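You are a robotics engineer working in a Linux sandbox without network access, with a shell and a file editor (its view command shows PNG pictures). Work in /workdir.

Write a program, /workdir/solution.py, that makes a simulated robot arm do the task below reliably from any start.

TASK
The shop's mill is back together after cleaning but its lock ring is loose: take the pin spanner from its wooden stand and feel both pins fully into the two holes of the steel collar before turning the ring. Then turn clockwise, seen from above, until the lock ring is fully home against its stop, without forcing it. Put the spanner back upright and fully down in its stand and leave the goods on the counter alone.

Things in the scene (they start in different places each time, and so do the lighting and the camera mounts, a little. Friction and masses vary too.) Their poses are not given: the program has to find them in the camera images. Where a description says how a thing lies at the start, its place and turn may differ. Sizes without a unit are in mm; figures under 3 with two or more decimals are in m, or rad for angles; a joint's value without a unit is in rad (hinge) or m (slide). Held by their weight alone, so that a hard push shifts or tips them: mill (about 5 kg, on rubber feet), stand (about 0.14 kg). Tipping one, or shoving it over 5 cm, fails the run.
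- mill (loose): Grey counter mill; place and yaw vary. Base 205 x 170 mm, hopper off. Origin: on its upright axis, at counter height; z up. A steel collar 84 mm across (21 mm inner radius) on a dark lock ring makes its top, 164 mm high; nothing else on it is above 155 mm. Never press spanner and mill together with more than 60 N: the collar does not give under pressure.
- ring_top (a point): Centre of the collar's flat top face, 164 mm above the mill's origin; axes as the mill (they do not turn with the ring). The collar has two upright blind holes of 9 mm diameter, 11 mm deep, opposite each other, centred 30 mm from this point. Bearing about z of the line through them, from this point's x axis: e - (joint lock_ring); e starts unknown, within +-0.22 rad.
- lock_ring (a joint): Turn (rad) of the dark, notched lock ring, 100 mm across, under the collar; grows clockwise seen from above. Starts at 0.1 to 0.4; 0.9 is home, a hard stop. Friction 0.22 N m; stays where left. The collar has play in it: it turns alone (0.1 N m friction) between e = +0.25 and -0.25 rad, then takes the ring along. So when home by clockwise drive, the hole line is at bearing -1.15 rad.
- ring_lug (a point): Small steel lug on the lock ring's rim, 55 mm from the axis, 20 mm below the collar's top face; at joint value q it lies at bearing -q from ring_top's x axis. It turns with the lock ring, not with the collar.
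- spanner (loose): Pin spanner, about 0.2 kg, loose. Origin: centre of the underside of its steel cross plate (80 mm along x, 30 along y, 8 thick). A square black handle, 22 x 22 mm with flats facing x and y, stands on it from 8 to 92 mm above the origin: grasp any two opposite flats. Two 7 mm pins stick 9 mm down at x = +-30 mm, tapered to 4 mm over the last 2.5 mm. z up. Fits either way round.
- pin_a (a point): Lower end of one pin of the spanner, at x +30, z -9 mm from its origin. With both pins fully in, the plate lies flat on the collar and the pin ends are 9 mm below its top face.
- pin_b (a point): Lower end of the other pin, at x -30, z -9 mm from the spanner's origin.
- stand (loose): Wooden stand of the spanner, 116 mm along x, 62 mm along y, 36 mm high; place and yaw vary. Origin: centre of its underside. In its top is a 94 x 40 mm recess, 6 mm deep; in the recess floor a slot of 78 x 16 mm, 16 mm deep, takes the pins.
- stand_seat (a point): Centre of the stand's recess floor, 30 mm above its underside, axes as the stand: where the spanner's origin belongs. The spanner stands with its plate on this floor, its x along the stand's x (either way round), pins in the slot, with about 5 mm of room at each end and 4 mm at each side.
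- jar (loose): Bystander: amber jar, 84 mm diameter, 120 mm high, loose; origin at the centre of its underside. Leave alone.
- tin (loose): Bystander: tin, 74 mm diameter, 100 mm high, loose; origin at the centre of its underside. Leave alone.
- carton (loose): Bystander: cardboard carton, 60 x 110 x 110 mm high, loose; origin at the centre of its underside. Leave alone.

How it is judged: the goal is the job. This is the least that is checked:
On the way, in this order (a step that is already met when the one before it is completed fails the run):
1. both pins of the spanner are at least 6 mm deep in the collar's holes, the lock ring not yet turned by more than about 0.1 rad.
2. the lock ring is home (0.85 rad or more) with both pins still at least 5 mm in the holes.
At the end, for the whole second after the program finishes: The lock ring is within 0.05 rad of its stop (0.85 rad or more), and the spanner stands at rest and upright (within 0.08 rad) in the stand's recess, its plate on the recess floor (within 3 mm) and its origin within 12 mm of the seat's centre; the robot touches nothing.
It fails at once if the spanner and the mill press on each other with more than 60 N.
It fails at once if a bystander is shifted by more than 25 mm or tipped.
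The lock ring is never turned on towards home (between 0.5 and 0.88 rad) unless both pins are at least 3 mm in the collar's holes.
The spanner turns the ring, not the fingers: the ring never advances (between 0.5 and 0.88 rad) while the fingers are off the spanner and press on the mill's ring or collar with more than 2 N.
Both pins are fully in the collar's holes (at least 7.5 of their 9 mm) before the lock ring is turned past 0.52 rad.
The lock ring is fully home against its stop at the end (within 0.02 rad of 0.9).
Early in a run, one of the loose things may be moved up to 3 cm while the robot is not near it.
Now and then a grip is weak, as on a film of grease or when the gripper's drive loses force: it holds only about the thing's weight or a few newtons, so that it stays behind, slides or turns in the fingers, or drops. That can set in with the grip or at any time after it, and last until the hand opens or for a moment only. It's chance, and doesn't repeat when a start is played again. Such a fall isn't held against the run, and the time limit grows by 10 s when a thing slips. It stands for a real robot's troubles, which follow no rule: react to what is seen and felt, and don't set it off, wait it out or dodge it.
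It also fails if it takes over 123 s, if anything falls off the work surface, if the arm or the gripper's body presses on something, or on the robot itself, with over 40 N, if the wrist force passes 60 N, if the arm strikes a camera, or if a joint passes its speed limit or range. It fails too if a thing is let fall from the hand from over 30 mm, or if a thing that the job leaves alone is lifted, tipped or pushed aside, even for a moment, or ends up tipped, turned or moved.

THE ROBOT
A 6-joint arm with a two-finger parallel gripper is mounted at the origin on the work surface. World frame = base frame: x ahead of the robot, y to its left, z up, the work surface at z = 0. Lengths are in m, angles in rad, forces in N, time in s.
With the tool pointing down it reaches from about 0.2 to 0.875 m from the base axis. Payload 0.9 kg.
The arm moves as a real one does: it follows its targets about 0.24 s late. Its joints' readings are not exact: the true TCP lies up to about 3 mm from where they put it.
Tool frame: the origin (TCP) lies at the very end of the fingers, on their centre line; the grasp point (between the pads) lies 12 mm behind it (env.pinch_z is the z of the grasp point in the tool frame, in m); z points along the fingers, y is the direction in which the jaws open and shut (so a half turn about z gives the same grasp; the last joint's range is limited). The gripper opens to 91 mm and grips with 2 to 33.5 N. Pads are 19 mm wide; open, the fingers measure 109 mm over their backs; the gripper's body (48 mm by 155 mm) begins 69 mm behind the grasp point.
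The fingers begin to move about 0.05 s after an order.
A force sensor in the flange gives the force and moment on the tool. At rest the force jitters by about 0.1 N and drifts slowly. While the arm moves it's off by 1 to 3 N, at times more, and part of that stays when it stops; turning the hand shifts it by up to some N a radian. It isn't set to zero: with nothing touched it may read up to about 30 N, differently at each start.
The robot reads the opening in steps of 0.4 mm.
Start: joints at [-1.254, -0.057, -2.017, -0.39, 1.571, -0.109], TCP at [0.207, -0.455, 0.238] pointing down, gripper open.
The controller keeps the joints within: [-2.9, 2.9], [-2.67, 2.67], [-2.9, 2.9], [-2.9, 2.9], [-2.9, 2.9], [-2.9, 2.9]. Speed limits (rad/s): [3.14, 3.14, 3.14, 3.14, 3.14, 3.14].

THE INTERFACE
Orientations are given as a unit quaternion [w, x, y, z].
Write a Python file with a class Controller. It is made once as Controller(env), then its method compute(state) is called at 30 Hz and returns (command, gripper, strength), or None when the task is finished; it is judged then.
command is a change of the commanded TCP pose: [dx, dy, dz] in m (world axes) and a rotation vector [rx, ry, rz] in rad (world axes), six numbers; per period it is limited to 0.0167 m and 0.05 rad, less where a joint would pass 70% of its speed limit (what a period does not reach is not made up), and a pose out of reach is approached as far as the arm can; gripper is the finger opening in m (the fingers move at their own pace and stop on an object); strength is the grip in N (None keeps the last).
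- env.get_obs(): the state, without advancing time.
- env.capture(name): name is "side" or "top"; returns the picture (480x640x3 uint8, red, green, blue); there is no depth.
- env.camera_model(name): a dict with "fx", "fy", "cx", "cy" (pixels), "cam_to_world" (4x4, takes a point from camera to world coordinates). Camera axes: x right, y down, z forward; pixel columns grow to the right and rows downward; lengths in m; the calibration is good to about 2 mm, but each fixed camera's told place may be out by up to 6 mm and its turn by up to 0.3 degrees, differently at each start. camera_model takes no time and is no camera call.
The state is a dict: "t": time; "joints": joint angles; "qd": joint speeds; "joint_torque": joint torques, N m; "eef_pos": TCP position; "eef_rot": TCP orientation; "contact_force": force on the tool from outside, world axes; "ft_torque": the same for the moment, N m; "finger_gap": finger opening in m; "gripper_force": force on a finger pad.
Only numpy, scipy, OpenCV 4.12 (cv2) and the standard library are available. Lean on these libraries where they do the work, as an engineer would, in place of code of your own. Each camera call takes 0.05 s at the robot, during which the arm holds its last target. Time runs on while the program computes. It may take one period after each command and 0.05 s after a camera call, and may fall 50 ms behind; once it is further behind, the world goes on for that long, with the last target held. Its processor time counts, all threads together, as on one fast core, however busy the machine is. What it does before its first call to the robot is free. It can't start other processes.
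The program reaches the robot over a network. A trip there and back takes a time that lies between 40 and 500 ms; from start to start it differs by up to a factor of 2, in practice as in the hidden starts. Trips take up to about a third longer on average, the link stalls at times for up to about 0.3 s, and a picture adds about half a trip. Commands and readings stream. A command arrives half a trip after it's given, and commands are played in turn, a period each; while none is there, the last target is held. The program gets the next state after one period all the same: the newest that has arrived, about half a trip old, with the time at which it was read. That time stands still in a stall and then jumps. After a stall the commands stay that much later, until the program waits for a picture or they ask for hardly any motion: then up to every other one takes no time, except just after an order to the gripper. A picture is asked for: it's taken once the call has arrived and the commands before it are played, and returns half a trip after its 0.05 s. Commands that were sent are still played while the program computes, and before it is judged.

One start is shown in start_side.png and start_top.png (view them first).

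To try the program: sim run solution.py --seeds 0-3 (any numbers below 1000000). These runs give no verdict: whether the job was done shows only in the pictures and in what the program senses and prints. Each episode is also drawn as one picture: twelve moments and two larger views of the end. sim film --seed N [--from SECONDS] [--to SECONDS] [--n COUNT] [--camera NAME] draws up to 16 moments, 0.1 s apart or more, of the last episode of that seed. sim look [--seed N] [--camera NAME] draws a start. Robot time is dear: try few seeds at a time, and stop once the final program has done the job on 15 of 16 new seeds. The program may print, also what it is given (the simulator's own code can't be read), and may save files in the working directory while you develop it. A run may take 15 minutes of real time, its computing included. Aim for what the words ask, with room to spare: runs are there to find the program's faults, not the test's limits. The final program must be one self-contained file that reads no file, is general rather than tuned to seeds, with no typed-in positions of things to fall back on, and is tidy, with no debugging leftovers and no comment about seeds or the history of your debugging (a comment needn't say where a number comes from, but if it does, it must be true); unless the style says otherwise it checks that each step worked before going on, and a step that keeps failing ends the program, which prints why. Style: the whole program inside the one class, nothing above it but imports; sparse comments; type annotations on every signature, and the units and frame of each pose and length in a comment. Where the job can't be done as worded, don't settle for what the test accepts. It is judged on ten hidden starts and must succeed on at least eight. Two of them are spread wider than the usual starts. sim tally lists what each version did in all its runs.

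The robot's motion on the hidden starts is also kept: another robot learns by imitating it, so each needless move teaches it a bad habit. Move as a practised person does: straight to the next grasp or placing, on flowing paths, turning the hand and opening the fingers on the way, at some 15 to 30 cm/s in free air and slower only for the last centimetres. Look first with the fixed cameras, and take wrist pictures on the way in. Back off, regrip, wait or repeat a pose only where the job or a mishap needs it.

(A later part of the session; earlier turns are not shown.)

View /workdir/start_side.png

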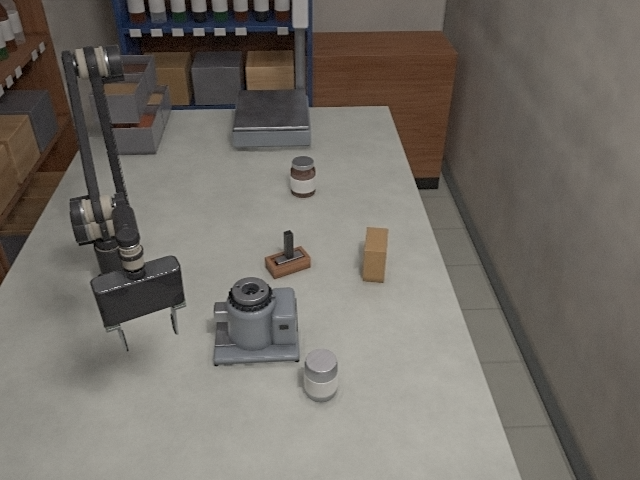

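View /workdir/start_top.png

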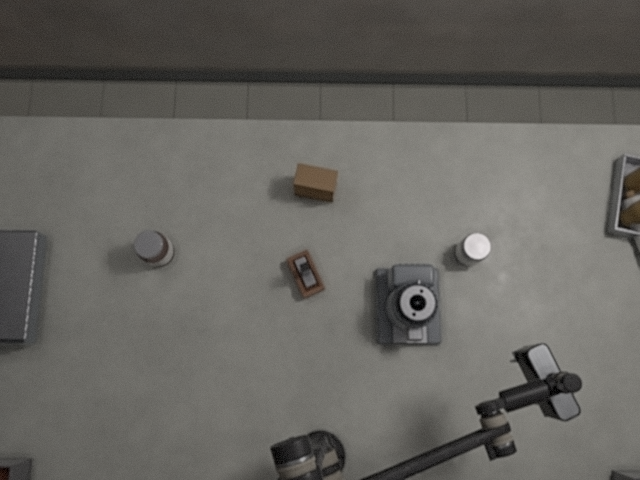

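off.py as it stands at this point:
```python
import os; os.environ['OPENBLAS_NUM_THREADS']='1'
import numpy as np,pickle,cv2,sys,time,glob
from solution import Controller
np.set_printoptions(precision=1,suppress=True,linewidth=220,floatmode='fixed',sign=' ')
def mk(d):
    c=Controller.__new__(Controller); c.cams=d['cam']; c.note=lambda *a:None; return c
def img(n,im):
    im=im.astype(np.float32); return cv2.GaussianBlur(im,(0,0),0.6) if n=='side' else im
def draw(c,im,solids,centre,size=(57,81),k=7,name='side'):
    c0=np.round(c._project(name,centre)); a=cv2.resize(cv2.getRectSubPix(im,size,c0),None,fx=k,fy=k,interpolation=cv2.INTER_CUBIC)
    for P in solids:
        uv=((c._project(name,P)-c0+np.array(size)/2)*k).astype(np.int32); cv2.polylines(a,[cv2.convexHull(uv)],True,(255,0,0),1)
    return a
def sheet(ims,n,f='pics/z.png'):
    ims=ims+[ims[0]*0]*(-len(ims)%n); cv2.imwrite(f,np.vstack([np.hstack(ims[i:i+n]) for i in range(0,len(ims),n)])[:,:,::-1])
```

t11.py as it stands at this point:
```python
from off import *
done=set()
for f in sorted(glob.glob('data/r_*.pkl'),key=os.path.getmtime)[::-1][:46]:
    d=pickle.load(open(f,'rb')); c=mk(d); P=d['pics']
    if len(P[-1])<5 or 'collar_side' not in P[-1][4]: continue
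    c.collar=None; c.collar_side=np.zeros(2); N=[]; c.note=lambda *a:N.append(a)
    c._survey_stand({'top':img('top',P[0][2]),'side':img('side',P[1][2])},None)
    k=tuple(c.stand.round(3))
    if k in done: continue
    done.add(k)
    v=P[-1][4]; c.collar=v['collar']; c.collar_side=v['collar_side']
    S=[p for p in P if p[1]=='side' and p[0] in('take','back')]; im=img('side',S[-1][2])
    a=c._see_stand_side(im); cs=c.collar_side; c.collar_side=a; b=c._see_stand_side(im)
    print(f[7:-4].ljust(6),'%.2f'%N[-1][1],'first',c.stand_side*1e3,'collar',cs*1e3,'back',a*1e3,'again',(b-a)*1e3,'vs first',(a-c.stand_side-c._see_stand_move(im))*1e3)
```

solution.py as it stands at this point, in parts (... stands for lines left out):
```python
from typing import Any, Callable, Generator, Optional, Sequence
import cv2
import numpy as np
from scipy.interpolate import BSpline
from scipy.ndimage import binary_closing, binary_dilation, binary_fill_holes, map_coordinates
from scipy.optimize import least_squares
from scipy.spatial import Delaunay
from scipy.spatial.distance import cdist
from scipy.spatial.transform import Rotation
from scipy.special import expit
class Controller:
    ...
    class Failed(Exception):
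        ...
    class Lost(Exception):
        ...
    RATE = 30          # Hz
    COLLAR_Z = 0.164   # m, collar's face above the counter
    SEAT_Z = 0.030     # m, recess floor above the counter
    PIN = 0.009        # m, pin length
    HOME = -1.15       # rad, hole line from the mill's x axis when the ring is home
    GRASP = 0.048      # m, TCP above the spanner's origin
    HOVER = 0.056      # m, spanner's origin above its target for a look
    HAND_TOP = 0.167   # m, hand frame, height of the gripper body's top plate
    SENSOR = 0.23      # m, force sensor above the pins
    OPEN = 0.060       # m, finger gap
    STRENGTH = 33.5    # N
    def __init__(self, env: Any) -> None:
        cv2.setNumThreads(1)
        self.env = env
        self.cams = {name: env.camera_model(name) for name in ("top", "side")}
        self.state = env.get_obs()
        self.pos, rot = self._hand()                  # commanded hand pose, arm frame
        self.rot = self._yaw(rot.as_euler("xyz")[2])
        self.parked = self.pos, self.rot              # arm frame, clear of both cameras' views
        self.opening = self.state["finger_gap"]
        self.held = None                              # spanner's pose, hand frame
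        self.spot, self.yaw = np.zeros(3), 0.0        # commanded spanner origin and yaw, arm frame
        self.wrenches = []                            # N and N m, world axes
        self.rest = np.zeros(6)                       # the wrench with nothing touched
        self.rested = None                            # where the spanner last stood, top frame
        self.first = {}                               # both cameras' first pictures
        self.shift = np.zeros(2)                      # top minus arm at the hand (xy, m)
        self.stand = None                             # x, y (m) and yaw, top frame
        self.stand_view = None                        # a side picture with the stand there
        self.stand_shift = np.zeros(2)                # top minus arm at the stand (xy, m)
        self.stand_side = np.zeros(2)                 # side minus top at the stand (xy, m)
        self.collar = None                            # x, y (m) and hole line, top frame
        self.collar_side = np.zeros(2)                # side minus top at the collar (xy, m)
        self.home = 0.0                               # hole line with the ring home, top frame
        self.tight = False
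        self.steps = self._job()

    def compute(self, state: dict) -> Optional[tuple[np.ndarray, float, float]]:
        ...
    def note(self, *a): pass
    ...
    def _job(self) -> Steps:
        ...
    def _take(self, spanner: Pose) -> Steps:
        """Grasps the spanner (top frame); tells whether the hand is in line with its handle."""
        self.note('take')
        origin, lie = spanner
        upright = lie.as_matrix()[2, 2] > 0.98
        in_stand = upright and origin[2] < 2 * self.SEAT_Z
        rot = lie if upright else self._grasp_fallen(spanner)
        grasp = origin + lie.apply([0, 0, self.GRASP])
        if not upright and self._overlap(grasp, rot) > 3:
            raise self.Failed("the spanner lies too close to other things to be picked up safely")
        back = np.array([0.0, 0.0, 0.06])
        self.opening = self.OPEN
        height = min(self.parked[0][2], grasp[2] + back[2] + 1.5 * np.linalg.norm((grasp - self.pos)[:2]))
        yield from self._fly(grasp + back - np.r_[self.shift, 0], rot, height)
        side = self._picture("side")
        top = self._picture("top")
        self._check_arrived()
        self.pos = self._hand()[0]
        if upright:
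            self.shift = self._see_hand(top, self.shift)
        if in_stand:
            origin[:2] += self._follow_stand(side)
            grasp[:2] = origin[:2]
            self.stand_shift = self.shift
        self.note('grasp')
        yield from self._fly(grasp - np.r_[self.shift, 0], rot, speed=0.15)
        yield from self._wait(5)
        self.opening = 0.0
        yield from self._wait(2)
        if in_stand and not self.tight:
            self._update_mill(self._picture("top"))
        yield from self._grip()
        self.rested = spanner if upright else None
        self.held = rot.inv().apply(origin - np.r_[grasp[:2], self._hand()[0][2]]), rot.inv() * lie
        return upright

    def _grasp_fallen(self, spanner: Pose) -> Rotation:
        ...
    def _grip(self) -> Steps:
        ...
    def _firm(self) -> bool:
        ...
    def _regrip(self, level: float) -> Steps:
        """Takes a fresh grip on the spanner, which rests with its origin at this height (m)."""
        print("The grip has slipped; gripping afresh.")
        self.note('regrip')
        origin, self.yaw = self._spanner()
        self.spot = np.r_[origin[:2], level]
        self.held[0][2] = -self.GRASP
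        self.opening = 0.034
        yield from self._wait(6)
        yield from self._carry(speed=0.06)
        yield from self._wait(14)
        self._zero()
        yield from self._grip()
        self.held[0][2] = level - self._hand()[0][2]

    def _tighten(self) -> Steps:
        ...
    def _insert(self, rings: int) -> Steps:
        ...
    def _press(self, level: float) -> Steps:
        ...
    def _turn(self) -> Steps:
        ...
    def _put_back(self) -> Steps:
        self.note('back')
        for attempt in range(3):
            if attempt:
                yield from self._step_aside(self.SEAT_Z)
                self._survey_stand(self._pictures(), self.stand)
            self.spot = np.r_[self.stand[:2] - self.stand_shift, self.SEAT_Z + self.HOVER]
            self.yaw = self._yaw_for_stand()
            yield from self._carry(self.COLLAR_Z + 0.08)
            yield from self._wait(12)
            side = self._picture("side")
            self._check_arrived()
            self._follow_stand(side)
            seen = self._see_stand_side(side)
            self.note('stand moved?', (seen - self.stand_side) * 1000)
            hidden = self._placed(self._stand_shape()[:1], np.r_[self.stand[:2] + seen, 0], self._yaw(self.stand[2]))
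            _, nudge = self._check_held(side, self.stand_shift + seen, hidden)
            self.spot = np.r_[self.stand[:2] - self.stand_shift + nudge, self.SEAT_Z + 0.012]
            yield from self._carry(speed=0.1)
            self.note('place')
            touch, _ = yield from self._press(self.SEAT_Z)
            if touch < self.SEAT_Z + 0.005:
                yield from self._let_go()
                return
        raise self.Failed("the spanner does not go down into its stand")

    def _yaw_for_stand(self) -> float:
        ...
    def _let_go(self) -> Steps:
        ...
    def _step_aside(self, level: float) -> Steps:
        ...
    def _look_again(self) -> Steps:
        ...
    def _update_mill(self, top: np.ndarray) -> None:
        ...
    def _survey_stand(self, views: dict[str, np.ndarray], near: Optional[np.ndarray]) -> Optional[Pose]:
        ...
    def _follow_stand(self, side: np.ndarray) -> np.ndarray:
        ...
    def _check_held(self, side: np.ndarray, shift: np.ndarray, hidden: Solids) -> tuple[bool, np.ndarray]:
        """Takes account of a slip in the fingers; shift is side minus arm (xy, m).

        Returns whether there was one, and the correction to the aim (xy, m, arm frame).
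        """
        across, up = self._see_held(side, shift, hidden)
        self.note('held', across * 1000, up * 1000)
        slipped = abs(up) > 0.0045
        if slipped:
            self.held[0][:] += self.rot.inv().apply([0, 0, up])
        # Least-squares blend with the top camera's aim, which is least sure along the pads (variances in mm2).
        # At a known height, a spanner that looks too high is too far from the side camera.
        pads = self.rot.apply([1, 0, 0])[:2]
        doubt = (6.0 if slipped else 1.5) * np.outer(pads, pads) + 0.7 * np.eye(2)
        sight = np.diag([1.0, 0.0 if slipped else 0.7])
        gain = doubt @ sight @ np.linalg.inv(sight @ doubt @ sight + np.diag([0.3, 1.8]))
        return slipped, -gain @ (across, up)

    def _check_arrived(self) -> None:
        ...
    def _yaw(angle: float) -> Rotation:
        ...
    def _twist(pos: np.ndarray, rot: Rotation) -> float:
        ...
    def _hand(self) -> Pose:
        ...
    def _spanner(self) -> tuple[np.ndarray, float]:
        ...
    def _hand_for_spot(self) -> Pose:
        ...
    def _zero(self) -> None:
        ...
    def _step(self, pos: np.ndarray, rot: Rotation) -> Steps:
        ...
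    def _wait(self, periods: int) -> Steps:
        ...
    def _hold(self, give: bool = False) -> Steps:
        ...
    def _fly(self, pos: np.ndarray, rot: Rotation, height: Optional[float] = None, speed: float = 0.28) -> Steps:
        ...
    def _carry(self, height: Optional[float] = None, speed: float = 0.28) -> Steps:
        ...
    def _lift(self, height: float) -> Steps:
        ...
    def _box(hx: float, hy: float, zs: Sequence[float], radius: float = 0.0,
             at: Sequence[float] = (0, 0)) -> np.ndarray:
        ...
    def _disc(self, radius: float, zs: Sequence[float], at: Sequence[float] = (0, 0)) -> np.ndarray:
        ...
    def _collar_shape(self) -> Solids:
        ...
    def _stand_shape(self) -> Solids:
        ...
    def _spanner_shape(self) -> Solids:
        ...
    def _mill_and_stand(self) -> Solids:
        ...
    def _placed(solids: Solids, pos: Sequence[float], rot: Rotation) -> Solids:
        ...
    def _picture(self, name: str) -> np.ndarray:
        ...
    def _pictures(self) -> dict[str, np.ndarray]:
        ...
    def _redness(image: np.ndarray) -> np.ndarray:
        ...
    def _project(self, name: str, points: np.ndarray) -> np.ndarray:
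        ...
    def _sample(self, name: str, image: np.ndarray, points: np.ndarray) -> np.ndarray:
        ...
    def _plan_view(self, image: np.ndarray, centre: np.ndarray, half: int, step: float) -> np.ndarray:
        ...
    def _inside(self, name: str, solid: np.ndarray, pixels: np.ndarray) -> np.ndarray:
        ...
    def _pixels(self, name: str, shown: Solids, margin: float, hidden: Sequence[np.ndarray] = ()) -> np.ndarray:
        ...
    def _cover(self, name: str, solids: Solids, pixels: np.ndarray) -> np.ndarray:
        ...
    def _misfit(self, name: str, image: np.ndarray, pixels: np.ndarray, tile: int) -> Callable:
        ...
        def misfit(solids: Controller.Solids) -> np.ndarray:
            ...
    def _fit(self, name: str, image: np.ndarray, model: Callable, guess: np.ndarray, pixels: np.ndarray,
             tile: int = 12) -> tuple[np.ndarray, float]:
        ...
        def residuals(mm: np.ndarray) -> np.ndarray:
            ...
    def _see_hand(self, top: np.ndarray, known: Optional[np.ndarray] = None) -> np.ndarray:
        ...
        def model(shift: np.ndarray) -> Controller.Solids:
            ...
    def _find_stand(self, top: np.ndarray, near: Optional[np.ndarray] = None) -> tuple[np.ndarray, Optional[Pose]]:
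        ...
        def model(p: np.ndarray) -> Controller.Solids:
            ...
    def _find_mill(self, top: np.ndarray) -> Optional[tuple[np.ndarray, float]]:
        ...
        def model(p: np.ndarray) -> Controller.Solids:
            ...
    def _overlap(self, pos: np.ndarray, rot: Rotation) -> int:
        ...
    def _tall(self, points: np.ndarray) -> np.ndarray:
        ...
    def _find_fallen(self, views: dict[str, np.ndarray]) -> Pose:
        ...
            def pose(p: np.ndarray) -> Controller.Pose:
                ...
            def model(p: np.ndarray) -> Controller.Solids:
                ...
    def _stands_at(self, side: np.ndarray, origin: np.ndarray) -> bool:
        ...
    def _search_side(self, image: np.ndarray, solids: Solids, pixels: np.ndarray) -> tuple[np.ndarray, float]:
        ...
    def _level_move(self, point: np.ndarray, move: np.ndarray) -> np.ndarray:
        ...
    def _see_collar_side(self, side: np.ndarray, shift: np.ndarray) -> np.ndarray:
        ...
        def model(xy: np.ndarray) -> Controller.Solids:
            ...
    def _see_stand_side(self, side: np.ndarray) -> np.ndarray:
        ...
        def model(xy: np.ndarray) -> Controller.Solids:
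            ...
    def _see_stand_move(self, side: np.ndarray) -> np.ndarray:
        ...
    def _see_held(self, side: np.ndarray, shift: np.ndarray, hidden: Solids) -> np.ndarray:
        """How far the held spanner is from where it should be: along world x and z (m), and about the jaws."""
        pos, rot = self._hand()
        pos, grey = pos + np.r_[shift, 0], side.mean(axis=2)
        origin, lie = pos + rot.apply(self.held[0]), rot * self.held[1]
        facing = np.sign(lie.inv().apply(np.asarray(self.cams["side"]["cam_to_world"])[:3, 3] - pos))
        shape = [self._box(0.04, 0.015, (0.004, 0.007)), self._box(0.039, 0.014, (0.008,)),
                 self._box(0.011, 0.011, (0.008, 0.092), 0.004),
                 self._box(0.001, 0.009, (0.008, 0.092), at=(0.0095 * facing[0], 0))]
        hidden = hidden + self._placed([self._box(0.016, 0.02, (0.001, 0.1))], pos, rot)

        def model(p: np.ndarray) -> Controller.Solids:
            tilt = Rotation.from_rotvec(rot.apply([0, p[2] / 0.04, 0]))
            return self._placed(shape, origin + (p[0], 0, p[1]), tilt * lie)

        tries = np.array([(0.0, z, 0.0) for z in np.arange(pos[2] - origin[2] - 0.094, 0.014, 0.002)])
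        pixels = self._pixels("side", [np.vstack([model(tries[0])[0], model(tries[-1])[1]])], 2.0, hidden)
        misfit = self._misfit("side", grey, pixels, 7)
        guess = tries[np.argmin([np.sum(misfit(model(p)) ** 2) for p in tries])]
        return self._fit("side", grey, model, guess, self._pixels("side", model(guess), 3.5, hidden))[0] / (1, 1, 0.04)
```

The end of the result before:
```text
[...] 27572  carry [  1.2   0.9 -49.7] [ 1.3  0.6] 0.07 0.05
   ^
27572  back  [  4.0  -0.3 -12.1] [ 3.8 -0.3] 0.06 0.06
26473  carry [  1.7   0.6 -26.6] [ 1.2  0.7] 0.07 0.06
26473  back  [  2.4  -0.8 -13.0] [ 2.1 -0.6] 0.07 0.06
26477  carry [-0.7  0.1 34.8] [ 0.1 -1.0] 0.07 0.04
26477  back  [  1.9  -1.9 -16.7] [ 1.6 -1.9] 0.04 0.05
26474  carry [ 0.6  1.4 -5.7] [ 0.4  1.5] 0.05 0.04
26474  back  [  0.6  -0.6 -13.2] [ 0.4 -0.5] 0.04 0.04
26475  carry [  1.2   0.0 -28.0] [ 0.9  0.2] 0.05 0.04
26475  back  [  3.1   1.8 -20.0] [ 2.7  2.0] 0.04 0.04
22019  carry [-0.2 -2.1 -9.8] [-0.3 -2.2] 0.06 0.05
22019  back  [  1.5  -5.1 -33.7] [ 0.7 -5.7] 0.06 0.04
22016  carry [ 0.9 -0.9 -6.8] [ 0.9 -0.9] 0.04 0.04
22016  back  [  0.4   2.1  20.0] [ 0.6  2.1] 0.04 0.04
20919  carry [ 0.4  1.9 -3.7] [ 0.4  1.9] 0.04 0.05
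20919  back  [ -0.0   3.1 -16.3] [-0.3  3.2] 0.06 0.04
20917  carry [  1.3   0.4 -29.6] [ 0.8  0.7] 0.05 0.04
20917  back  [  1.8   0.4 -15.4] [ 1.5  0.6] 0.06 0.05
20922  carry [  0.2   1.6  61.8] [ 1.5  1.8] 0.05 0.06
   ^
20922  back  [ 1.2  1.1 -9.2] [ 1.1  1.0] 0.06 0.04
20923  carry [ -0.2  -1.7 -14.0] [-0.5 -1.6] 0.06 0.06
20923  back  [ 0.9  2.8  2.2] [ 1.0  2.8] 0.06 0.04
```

```bash
cd /workdir && cat > t15.py <<'E'
from off import *
from scipy.spatial.transform import Rotation as R
d=pickle.load(open(f'data/r_19615.pkl','rb')); c=mk(d); P=d['pics']; ims=[];im2=[]
for p in P:
    if p[0]=='carry' and p[1]=='side':
        v=p[4]; c.state=p[3]; c.collar=v['collar']; pos,rot=c._hand(); sh=v['shift']+c._see_collar_side(img('side',p[2]),v['collar_side']); o=pos+np.r_[sh,-.048]
        print(pos*1e3,v['spot']*1e3)
        L=c._placed(c._spanner_shape(),o,rot)
        ims.append(draw(c,p[2],[],o+(0,0,.01),(50,50),11)); im2.append(draw(c,p[2],[L[0],L[2]],o+(0,0,.01),(50,50),11))
sheet(ims+im2,3)
E
python3 t15.py
```

View /workdir/pics/z.png

```text
[ 626.6 -256.7  268.3] [ 626.6 -256.7  220.0]
[ 624.7 -258.9  267.6] [ 624.8 -258.8  220.0]
[ 624.7 -257.8  267.6] [ 625.1 -257.1  220.0]
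```

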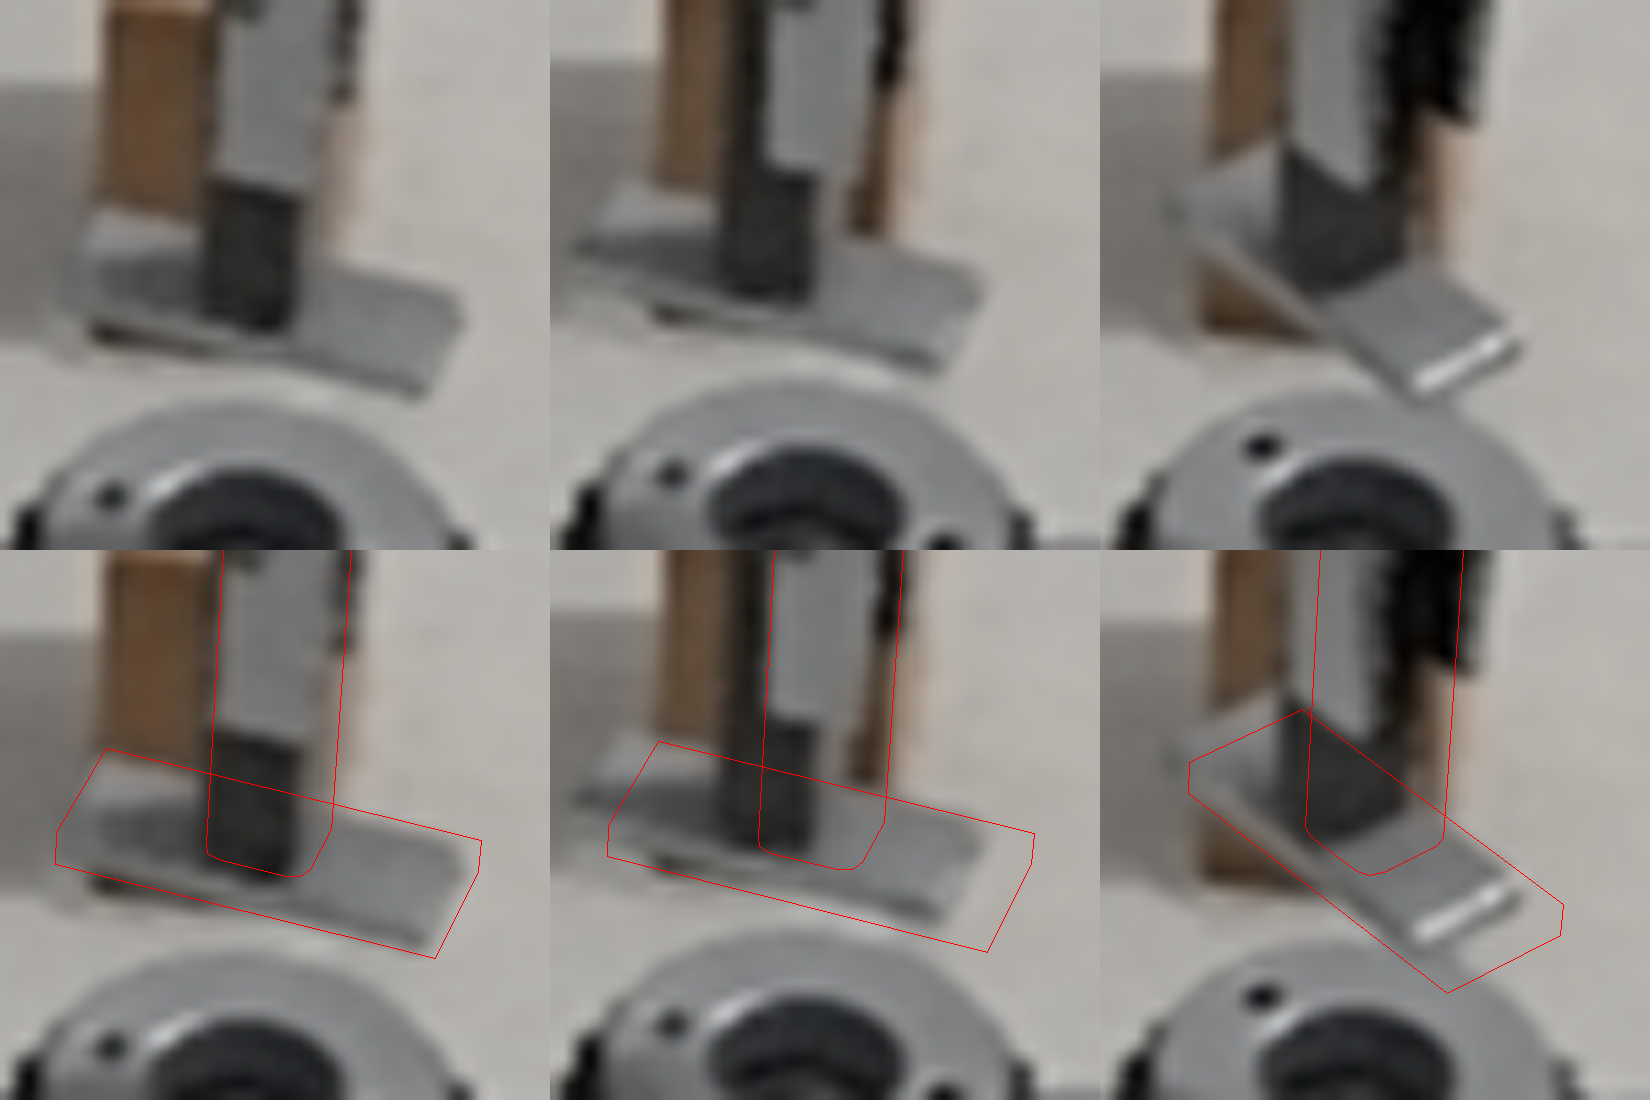

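```bash
cd /workdir && cat > t16.py <<'E'
from off import *
from scipy.spatial.transform import Rotation as R
cases=[]; done=set()
for f in sorted(glob.glob('data/r_*.pkl'),key=os.path.getmtime)[::-1][:60]:
    d=pickle.load(open(f,'rb')); c=mk(d); P=d['pics']
    if len(P[-1])<5 or 'collar_side' not in P[-1][4] or any(n[1] in('true',) for n in d['notes']): continue
    key=tuple(P[2][4]['stand'].round(2))
    if key in done: continue
    done.add(key)
    for i,p in enumerate(P):
        if p[1]!='side' or p[0] not in('carry','back'): continue
        v=p[4]
        for k in('collar','stand','stand_side','collar_side'): setattr(c,k,v[k])
        c.state=p[3]; im=img('side',p[2])
        if c._hand()[1].as_matrix()[2,2]<.98: continue
        if p[0]=='carry':
            seen=c._see_collar_side(im,c.collar_side); sh=v['shift']+seen; hid=c._placed(c._collar_shape()[1:2],np.r_[c.collar[:2]+seen,0],c._yaw(0))
        else:
            seen=c._see_stand_side(im); sh=v['stand_shift']+seen; hid=c._placed(c._stand_shape()[:1],np.r_[c.stand[:2]+seen,0],c._yaw(c.stand[2]))
        cases.append((f[7:-4]+p[0][0],d['cam'],p[3],p[2],sh,hid))
pickle.dump(cases,open('data/held.pk','wb')); print(len(cases))
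E
python3 t16.py
python3 - <<'E'
s=open('/workdir/solution.py').read()
a=s.index('        tries = np.array([(0.0, z, 0.0)')
s=s[:a]+'''        slack = pos[2] - origin[2] - 0.094
        tries = np.mgrid[-0.009:0.0091:0.003, slack:0.014:0.0025, 0:1].reshape(3, -1).T
        corners = np.vstack([model(np.array([x, z, 0]))[0] for x in (-0.009, 0.009) for z in (slack, 0.018)])
        misfit = self._misfit("side", grey, self._pixels("side", [corners], 2.0, hidden), 7)
        guess = tries[np.argmin([np.sum(misfit(model(p)) ** 2) for p in tries])]
        return self._fit("side", grey, model, guess, self._pixels("side", model(guess), 3.5, hidden))[0] / (1, 1, 0.04)
'''
open('/workdir/solution.py','w').write(s)
E
cat > t17.py <<'E'
from off import *
import old3
from scipy.spatial.transform import Rotation as R
ims=[]
for n,cam,st,raw,sh,hid in pickle.load(open('data/held.pk','rb')):
    c=mk({'cam':cam}); c.state=st; im=img('side',raw); H=np.r_[0,0,-.048]; c.held=(H,R.identity())
    t0=time.time(); a=c._see_held(im,sh,hid)*1e3; t=time.time()-t0; b=old3.Controller._see_held(c,im,sh,hid)*1e3
    pos,rot=c._hand(); L=c._placed(c._spanner_shape(),pos+np.r_[sh,-.048]+(a[0]/1e3,0,a[1]/1e3),rot*R.from_rotvec([0,a[2]/1e3,0]))
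    o=draw(c,raw,[L[0],L[2]],pos+np.r_[sh,-.04],(50,44),4); cv2.putText(o,n,(2,12),0,.45,(255,255,0),1); ims.append(o)
    out=[]
    for dx in(-.0065,.0065):
        c.held=(H+rot.inv().apply([dx,0,0]),R.identity()); out.append((c._see_held(im,sh,hid)*1e3+(dx*1e3,0,0)-a)[:2])
    for th in(-.2,.2):
        T=R.from_rotvec([0,th,0]); pad=np.r_[0,0,.012]; c.held=(pad+T.apply(H-pad),T); out.append('%4.0f'%(c._see_held(im,sh,hid)[2]*1e3))
    print(n.ljust(7),a,b,*out,'%.2f'%t)
sheet(ims,9)
E
cd /workdir; python3 t17.py
```

View /workdir/pics/z.png

```text
39
19615c  [  0.9  -4.9 -82.6] [-0.9 -3.1] [-0.0 -0.0] [-0.0 -0.0]   89 -129 0.29
19615c  [ -6.2   0.0 -65.8] [ 3.3 -2.7] [-3.8  1.3] [ 0.4 -0.0]  -24  -57 0.18
19615c  [-6.2  9.7 -8.0] [-1.4  0.6] [-0.0 -0.1] [ 20.4 -50.1]    5  105 0.16
18420c  [ 0.7  0.3  6.1] [ 0.8  0.3] [-0.0  0.0] [ 0.0 -0.0]  205 -196 0.12
18420b  [-0.9  2.5 -2.8] [-0.9  2.6] [ 0.0  0.0] [-0.0 -0.0]  200 -203 0.11
14130c  [-0.1 -2.2 -2.6] [-0.2 -2.2] [ 0.0 -0.0] [-0.0 -0.0]   -7 -203 0.13
14130b  [  2.1   2.9 -18.9] [ 1.7  2.9] [-0.0  0.0] [-0.1 -0.0]  183 -220 0.11
14133c  [-0.9 -4.7 10.7] [-0.7 -4.9] [-0.0 -0.0] [-0.0 -0.0]  203 -183 0.12
14133b  [ -1.9   0.5 -29.0] [-2.5  0.7] [-0.0  0.0] [-0.0  0.0]  176 -230 0.11
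14136c  [-2.2  0.5 14.2] [-1.9  0.5] [ 0.0  0.0] [-0.0 -0.0]  204 -181 0.15
14136b  [-1.7 -1.9  4.7] [-1.6 -1.8] [-0.0 -0.0] [ 0.0  0.0]  254 -199 0.11
14134c  [-2.3 -0.5 -3.4] [-2.3 -0.4] [-0.0 -0.0] [ 0.0 -0.0]  197 -207 0.13
14134b  [-0.8 -1.7 25.6] [-0.3 -1.9] [-0.0 -0.0] [-0.0 -0.0]   94 -174 0.11
9453c   [ -2.7  -0.5 -34.9] [-3.5 -0.1] [ 0.0 -0.0] [ 0.0 -0.0]  166 -218 0.14
9453b   [-0.4 -2.1 -5.1] [-0.6 -2.1] [ 0.0 -0.0] [-0.0  0.0]  197 -204 0.11
9454c   [ 0.4 -1.0 -0.6] [ 0.5 -0.9] [ 0.0 -0.0] [ 0.1 -0.0]  185 -204 0.12
9454b   [-5.9  2.1  2.4] [-1.1  3.7] [-0.1 -0.0] [ 4.3  1.4]  211 -193 0.11
3935c   [ -0.8   0.8 -19.9] [-1.1  0.9] [ 0.0  0.0] [-0.0 -0.0]  180 -220 0.13
3935b   [-2.6  0.3  9.7] [-2.4  0.5] [-0.0  0.0] [-0.1 -0.0]  212 -190 0.10
3936c   [-1.0 -0.9  0.0] [-1.0 -0.8] [ 0.0 -0.0] [ 0.0 -0.0]  199 -195 0.13
3936b   [  3.5  -1.7 -50.6] [ 2.5 -3.1] [-0.0 -0.0] [ 0.0 -0.0]  138 -255 0.11
3934c   [  0.1   0.0  21.0] [ 0.1 -0.4] [ 0.0 -0.0] [ 0.0  0.0]  222 -176 0.11
3934b   [  0.2   1.8 -15.5] [ 0.0  2.2] [ 0.0  0.0] [-0.0 -0.0]  190 -216 0.13
27575c  [ 1.4 -1.6 -7.1] [ 1.3 -1.6] [-0.0  0.0] [-0.0 -0.0]  182 -204 0.12
27575b  [ -2.5   0.5 -26.1] [-2.9  0.6] [ 0.2 -0.0] [ 0.0  0.0]  164 -228 0.10
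27572c  [  1.3   0.9 -49.3] [ 1.3  0.6] [-0.0  0.0] [ 0.0 -0.0]  147 -244 0.12
27572b  [  3.9  -0.3 -11.2] [ 3.8 -0.3] [ 0.0  0.0] [ 0.0 -0.0]  191 -217 0.12
26473c  [  1.6   0.6 -21.0] [ 1.2  0.7] [ 0.0  0.0] [ 0.1  0.0]  197 -218 0.11
26473b  [  2.4  -0.8 -12.6] [ 2.1 -0.6] [-0.0 -0.0] [-0.0  0.0]  189 -212 0.11
26477c  [-0.7  0.1 35.0] [ 0.1 -1.0] [-0.0  0.0] [-0.0 -0.0]  208 -168 0.12
26477b  [  1.9  -1.9 -16.7] [ 1.6 -1.9] [ 0.0  0.0] [-0.0  0.0]  185 -217 0.12
26475c  [  1.2   0.0 -28.1] [ 0.9  0.2] [ 0.0 -0.0] [-0.0 -0.0]  168 -226 0.12
26475b  [  3.1   1.8 -20.0] [ 2.7  2.0] [ 0.0  0.0] [-0.0 -0.0]  180 -218 0.10
22016c  [ 0.9 -0.9 -8.2] [ 0.9 -0.9] [-0.0  0.0] [-0.0  0.0]  206 -205 0.11
22016b  [  0.4   2.1  20.0] [ 0.6  2.1] [ 0.0  0.0] [-0.0  0.0]  219 -180 0.11
20922c  [  0.2   1.6  62.2] [ 1.5  1.8] [-0.0 -0.0] [ 0.0  0.0]  265 -141 0.12
20922b  [ 1.2  1.1 -7.7] [ 1.1  1.0] [ 0.1 -0.0] [-0.1  0.1]  -44 -213 0.11
20923c  [ -0.2  -1.7 -13.7] [-0.5 -1.6] [-0.0  0.0] [ 0.0 -0.0]  201 -214 0.12
20923b  [ 0.9  2.8  2.2] [ 1.0  2.8] [-0.0  0.0] [-0.0 -0.0]  184 -195 0.11
```

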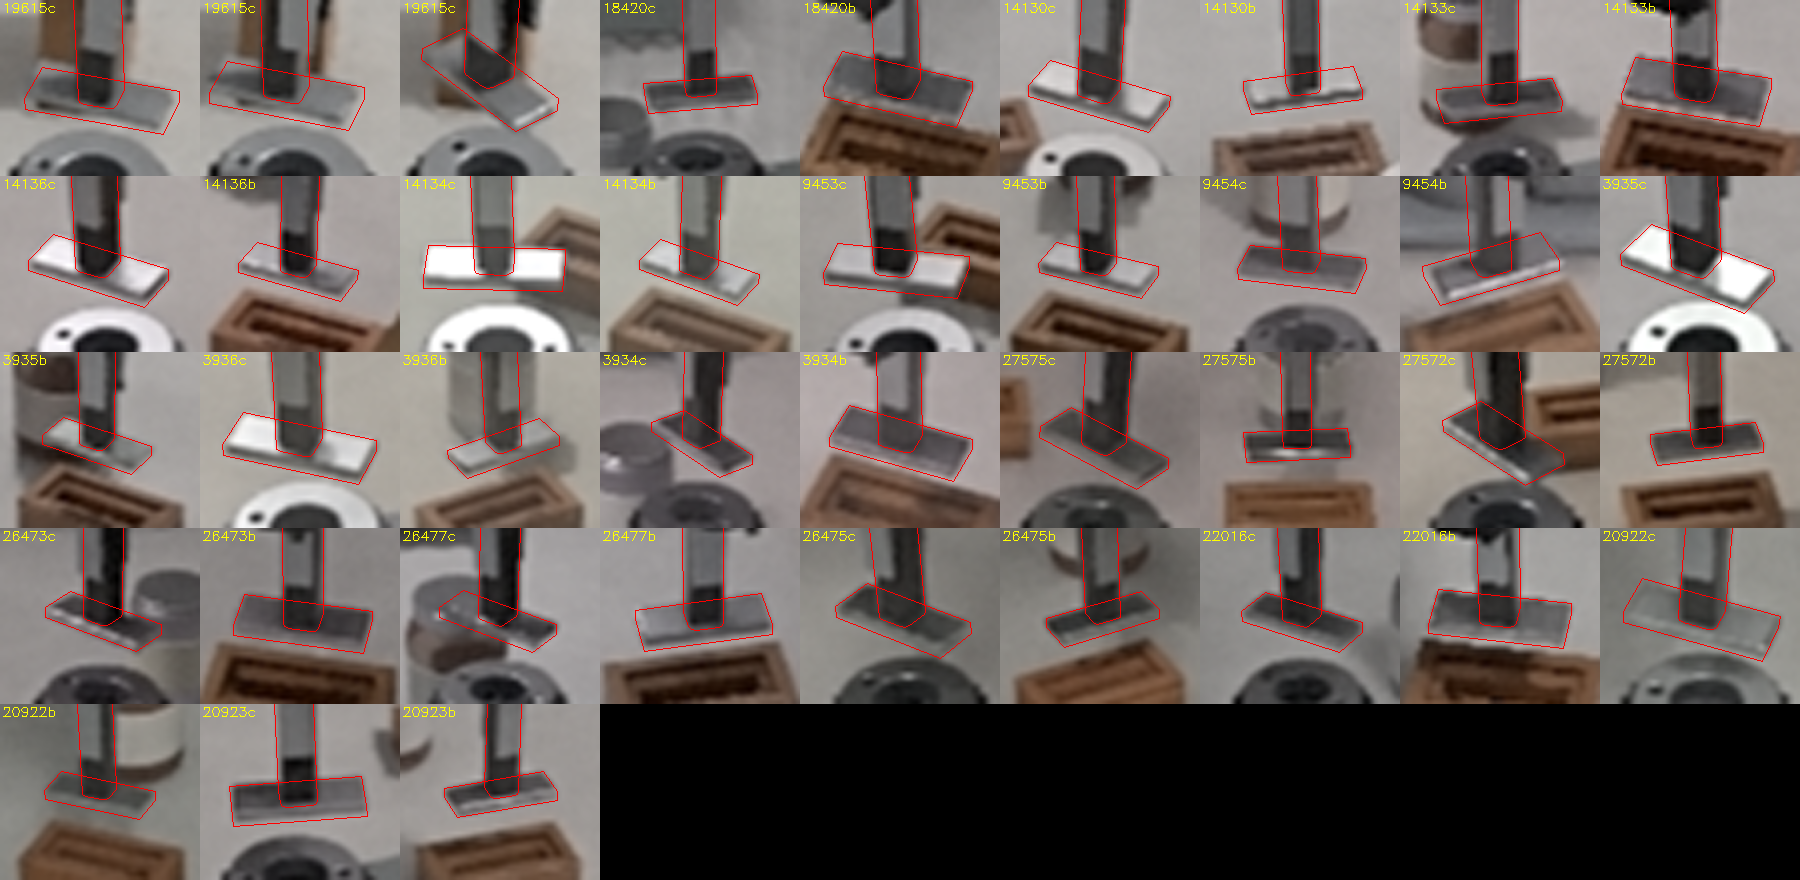

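```bash
cd /workdir && python3 - <<'E'
s=open('solution.py').read()
def rep(a,b):
    global s
    assert s.count(a)==1,(a,s.count(a)); s=s.replace(a,b)
a=s.index('        slack = pos[2] - origin[2] - 0.094')
s=s[:a]+'''        slack = pos[2] - origin[2] - 0.094
        tries = np.mgrid[-0.008:0.0081:0.004, slack:0.014:0.002].reshape(2, -1).T
        corners = np.vstack([model(np.array([x, z]))[0] for x in (-0.008, 0.008) for z in (slack, 0.018)])
        misfit = self._misfit("side", grey, self._pixels("side", [corners], 2.0, hidden), 7)
        costs = np.array([np.sum(misfit(model(p)) ** 2) for p in tries])
        guess = tries[np.argmin(costs * (1.0 + 25.0 * np.abs(tries[:, 0])))]  # a slip sideways is the less likely
        pixels = self._pixels("side", model(guess), 3.5, hidden)
        tilt = self._fit("side", grey, model, np.r_[guess, 0.0], pixels)[0][2] / 0.04
        return np.r_[self._fit("side", grey, model, guess, pixels)[0], tilt]
'''
rep("rot.apply([0, p[2] / 0.04, 0]))","rot.apply([0, p[2] / 0.04 if len(p) > 2 else 0.0, 0]))")
rep('''        across, up = self._see_held(side, shift, hidden)
        self.note('held', across * 1000, up * 1000)
        slipped = abs(up) > 0.0045
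''','''        across, up, tilt = self._see_held(side, shift, hidden)
        self.note('held', across * 1000, up * 1000, tilt)
        slipped = abs(up) > 0.0045 or abs(tilt) > 0.12
        if abs(tilt) > 0.12:
            pivot, turn = np.array([0.0, 0.0, -self.env.pinch_z]), Rotation.from_rotvec([0.0, tilt, 0.0])
            self.held = pivot + turn.apply(self.held[0] - pivot), turn * self.held[1]
            across, up, _ = self._see_held(side, shift, hidden)
            self.note('held', across * 1000, up * 1000, _)
''')
rep('''        self.held[0][2] = -self.GRASP
''','''        self.held = np.array([0.0, 0.0, -self.GRASP]), Rotation.identity()
''')
open('solution.py','w').write(s)
E
python3 t17.py; grep -n pinch_z *.py | head -3
```

```text
19615c  [ -0.9  -3.1 -74.0] [-0.9 -3.1] [-0.8  0.2] [-0.5  0.2]   87 -248 0.21
19615c  [ -7.9   0.6 -65.5] [ 3.3 -2.7] [-2.7  1.4] [18.3 -5.6]  -67  -57 0.26
19615c  [ -3.9   4.7 295.8] [-1.4  0.6] [-2.4  5.1] [ 14.8 -14.5]  230  104 0.19
18420c  [ 0.8  0.3  5.8] [ 0.8  0.3] [ 0.0 -0.0] [-0.0  0.0]  205 -199 0.15
18420b  [-0.9  2.6 -2.8] [-0.9  2.6] [ 0.0  0.0] [ 0.0 -0.0]  201 -203 0.14
14130c  [-0.2 -2.2 -3.0] [-0.2 -2.2] [ 0.0  0.0] [ 0.0 -0.0]  100 -179 0.14
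14130b  [  1.7   2.9 -17.6] [ 1.7  2.9] [ 0.0  0.0] [ 0.0  0.0]  183 -218 0.20
14133c  [-0.7 -4.9 10.0] [-0.7 -4.9] [ 0.0  0.0] [ 0.0  0.0]  206   57 0.12
14133b  [ -2.4   0.7 -29.3] [-2.5  0.7] [-0.0  0.0] [-0.0  0.0]  175 -230 0.12
14136c  [-1.8  0.6 14.0] [-1.9  0.5] [-0.0 -0.1] [-0.0 -0.0]  199 -181 0.13
14136b  [-1.6 -1.8  5.7] [-1.6 -1.8] [ 0.0 -0.0] [ 0.0 -0.0]  227 -193 0.13
14134c  [-2.3 -0.4 -3.4] [-2.3 -0.4] [-0.0 -0.0] [ 0.0 -0.0]  197 -208 0.14
14134b  [-0.3 -1.9 22.2] [-0.3 -1.9] [ 0.0  0.0] [ 0.0  0.0]   80 -174 0.10
9453c   [ -3.4  -0.2 -34.7] [-3.5 -0.1] [-0.0  0.0] [-0.0  0.1]  165 -230 0.13
9453b   [-0.6 -2.1 -5.2] [-0.6 -2.1] [ 0.0  0.0] [-0.0  0.0]  188 -204 0.13
9454c   [ 0.5 -0.9 -1.6] [ 0.5 -0.9] [ 0.0 -0.1] [ 0.1 -0.1]  192 -203 0.18
9454b   [-1.5  3.5 12.9] [-1.1  3.7] [-3.7 -1.2] [ 0.2  0.1]  215 -201 0.14
3935c   [ -1.1   0.9 -20.1] [-1.1  0.9] [-0.0  0.1] [-0.0  0.1]  180 -231 0.17
3935b   [-2.4  0.5 10.0] [-2.4  0.5] [-0.0 -0.0] [-0.1 -0.0]  218 -190 0.11
3936c   [-1.0 -0.8  0.0] [-1.0 -0.8] [-0.0  0.0] [-0.0  0.0]  200 -196 0.15
3936b   [  2.6  -3.0 -55.4] [ 2.5 -3.1] [-0.1 -0.1] [-0.0 -0.0]  138 -260 0.11
3934c   [ 0.1 -0.4 20.9] [ 0.1 -0.4] [-0.1  0.0] [-0.1  0.0]  221 -176 0.12
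3934b   [  0.0   2.2 -14.7] [ 0.0  2.2] [ 0.1  0.0] [ 0.0  0.0]  192 -217 0.13
27575c  [ 1.3 -1.6 -6.7] [ 1.3 -1.6] [-0.0 -0.0] [-0.0 -0.0]  196 -204 0.14
27575b  [ -2.9   0.6 -30.8] [-2.9  0.6] [-0.0  0.0] [-0.0 -0.0]  164 -228 0.11
27572c  [  1.3   0.6 -49.7] [ 1.3  0.6] [ 0.1 -0.0] [ 0.1 -0.1]  148 -246 0.13
27572b  [  3.8  -0.4 -10.9] [ 3.8 -0.3] [-0.0  0.0] [-0.0  0.0]  192 -228 0.11
26473c  [  1.2   0.7 -26.6] [ 1.2  0.7] [ 0.0 -0.0] [ 0.0 -0.0]  194 -219 0.12
26473b  [  2.1  -0.6 -13.0] [ 2.1 -0.6] [-0.0 -0.0] [-0.0 -0.0]   36 -213 0.11
26477c  [ 0.1 -1.0 34.8] [ 0.1 -1.0] [-0.1  0.0] [-0.0  0.0]  210 -161 0.12
26477b  [  1.6  -1.9 -16.7] [ 1.6 -1.9] [-0.0 -0.0] [-0.0 -0.0]  187 -217 0.11
26475c  [  0.9   0.2 -28.0] [ 0.9  0.2] [-0.0  0.0] [-0.1  0.0]  168 -227 0.15
26475b  [  2.7   2.0 -20.0] [ 2.7  2.0] [ 0.0 -0.0] [ 0.0 -0.0]  180 -226 0.11
22016c  [ 0.9 -0.9 -6.8] [ 0.9 -0.9] [-0.0 -0.0] [-0.0 -0.0]  205 -205 0.12
22016b  [  0.6   2.1  20.0] [ 0.6  2.1] [ 0.0  0.0] [-0.0  0.0]  226 -180 0.22
20922c  [  1.5   1.8  61.8] [ 1.5  1.8] [-0.0  0.0] [-0.0  0.0]  265 -141 0.13
20922b  [ 1.1  1.0 -9.2] [ 1.1  1.0] [-0.0  0.0] [-0.0 -0.0]  -43 -212 0.10
20923c  [ -0.5  -1.6 -14.0] [-0.5 -1.6] [-0.0  0.0] [-0.0 -0.0]  201 -214 0.12
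20923b  [ 1.0  2.8  2.2] [ 1.0  2.8] [-0.0  0.0] [-0.0  0.0]  180  -53 0.11
solution.py:401:            pivot, turn = np.array([0.0, 0.0, -self.env.pinch_z]), Rotation.from_rotvec([0.0, tilt, 0.0])
```

```bash
cd /workdir && python3 - <<'E'
s=open('solution.py').read()
a=s.index('        tilt = self._fit("side", grey, model, np.r_[guess, 0.0]')
s=s[:a]+'''        offset, level = self._fit("side", grey, model, guess, pixels)
        (_, _, arc), tilted = self._fit("side", grey, model, np.r_[guess, 0.0], pixels)
        self.ratio=(1-tilted)/(1-level)
        return np.r_[offset, arc / 0.04]
'''
open('solution.py','w').write(s)
t=open('t17.py').read()
t=t.replace("t=time.time()-t0;","t=time.time()-t0; r0=c.ratio;").replace("out.append('%4.0f'%(c._see_held(im,sh,hid)[2]*1e3))","out.append('%4.0f %.2f'%(c._see_held(im,sh,hid)[2]*1e3,c.ratio))").replace("a,b,*out","a,'%.2f'%r0,*out[2:]")
open('t17.py','w').write(t)
E
python3 t17.py
```

```text
19615c  [ -0.9  -3.1 -74.0] 0.85   87 0.99 -248 0.69 0.22
19615c  [ -7.9   0.6 -65.5] 0.95  -67 1.01  -57 0.97 0.29
19615c  [ -3.9   4.7 295.8] 0.85  230 0.94  104 0.97 0.18
18420c  [ 0.8  0.3  5.8] 1.00  205 0.37 -199 0.44 0.12
18420b  [-0.9  2.6 -2.8] 1.00  201 0.65 -203 0.23 0.11
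14130c  [-0.2 -2.2 -3.0] 1.00  100 0.95 -179 0.83 0.14
14130b  [  1.7   2.9 -17.6] 0.94  183 0.30 -218 0.46 0.11
14133c  [-0.7 -4.9 10.0] 0.99  206 0.65   57 1.00 0.11
14133b  [ -2.4   0.7 -29.3] 0.93  175 0.59 -230 0.27 0.11
14136c  [-1.8  0.6 14.0] 1.01  199 0.48 -181 0.44 0.12
14136b  [-1.6 -1.8  5.7] 0.99  227 0.71 -193 0.47 0.11
14134c  [-2.3 -0.4 -3.4] 1.00  197 0.46 -208 0.34 0.13
14134b  [-0.3 -1.9 22.2] 0.98   80 1.01 -174 0.73 0.10
9453c   [ -3.4  -0.2 -34.7] 0.93  165 0.63 -230 0.39 0.13
9453b   [-0.6 -2.1 -5.2] 1.00  188 0.34 -204 0.41 0.10
9454c   [ 0.5 -0.9 -1.6] 1.00  192 0.71 -203 0.71 0.12
9454b   [-1.5  3.5 12.9] 0.97  215 0.58 -201 0.68 0.13
3935c   [ -1.1   0.9 -20.1] 0.94  180 0.39 -231 0.22 0.12
3935b   [-2.4  0.5 10.0] 1.00  218 0.56 -190 0.73 0.10
3936c   [-1.0 -0.8  0.0] 1.00  200 0.40 -196 0.37 0.14
3936b   [  2.6  -3.0 -55.4] 0.95  138 0.62 -260 0.55 0.10
3934c   [ 0.1 -0.4 20.9] 0.94  221 0.26 -176 0.33 0.10
3934b   [  0.0   2.2 -14.7] 0.97  192 0.69 -217 0.28 0.10
27575c  [ 1.3 -1.6 -6.7] 1.00  196 0.30 -204 0.34 0.11
27575b  [ -2.9   0.6 -30.8] 1.05  164 0.77 -228 0.83 0.11
27572c  [  1.3   0.6 -49.7] 0.91  148 0.54 -246 0.39 0.14
27572b  [  3.8  -0.4 -10.9] 0.99  192 0.16 -228 0.35 0.12
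26473c  [  1.2   0.7 -26.6] 1.00  194 0.46 -219 0.45 0.12
26473b  [  2.1  -0.6 -13.0] 0.97   36 0.98 -213 0.17 0.11
26477c  [ 0.1 -1.0 34.8] 0.98  210 0.72 -161 0.92 0.11
26477b  [  1.6  -1.9 -16.7] 0.97  187 0.48 -217 0.68 0.11
26475c  [  0.9   0.2 -28.0] 0.85  168 0.16 -227 0.23 0.12
26475b  [  2.7   2.0 -20.0] 0.98  180 0.63 -226 0.54 0.10
22016c  [ 0.9 -0.9 -6.8] 1.00  205 0.19 -205 0.23 0.12
22016b  [  0.6   2.1  20.0] 0.97  226 0.32 -180 0.24 0.11
20922c  [  1.5   1.8  61.8] 0.91  265 0.55 -141 0.60 0.13
20922b  [ 1.1  1.0 -9.2] 1.00  -43 0.98 -212 0.69 0.10
20923c  [ -0.5  -1.6 -14.0] 0.98  201 0.37 -214 0.59 0.12
20923b  [ 1.0  2.8  2.2] 1.00  180 0.64  -53 0.99 0.12
```

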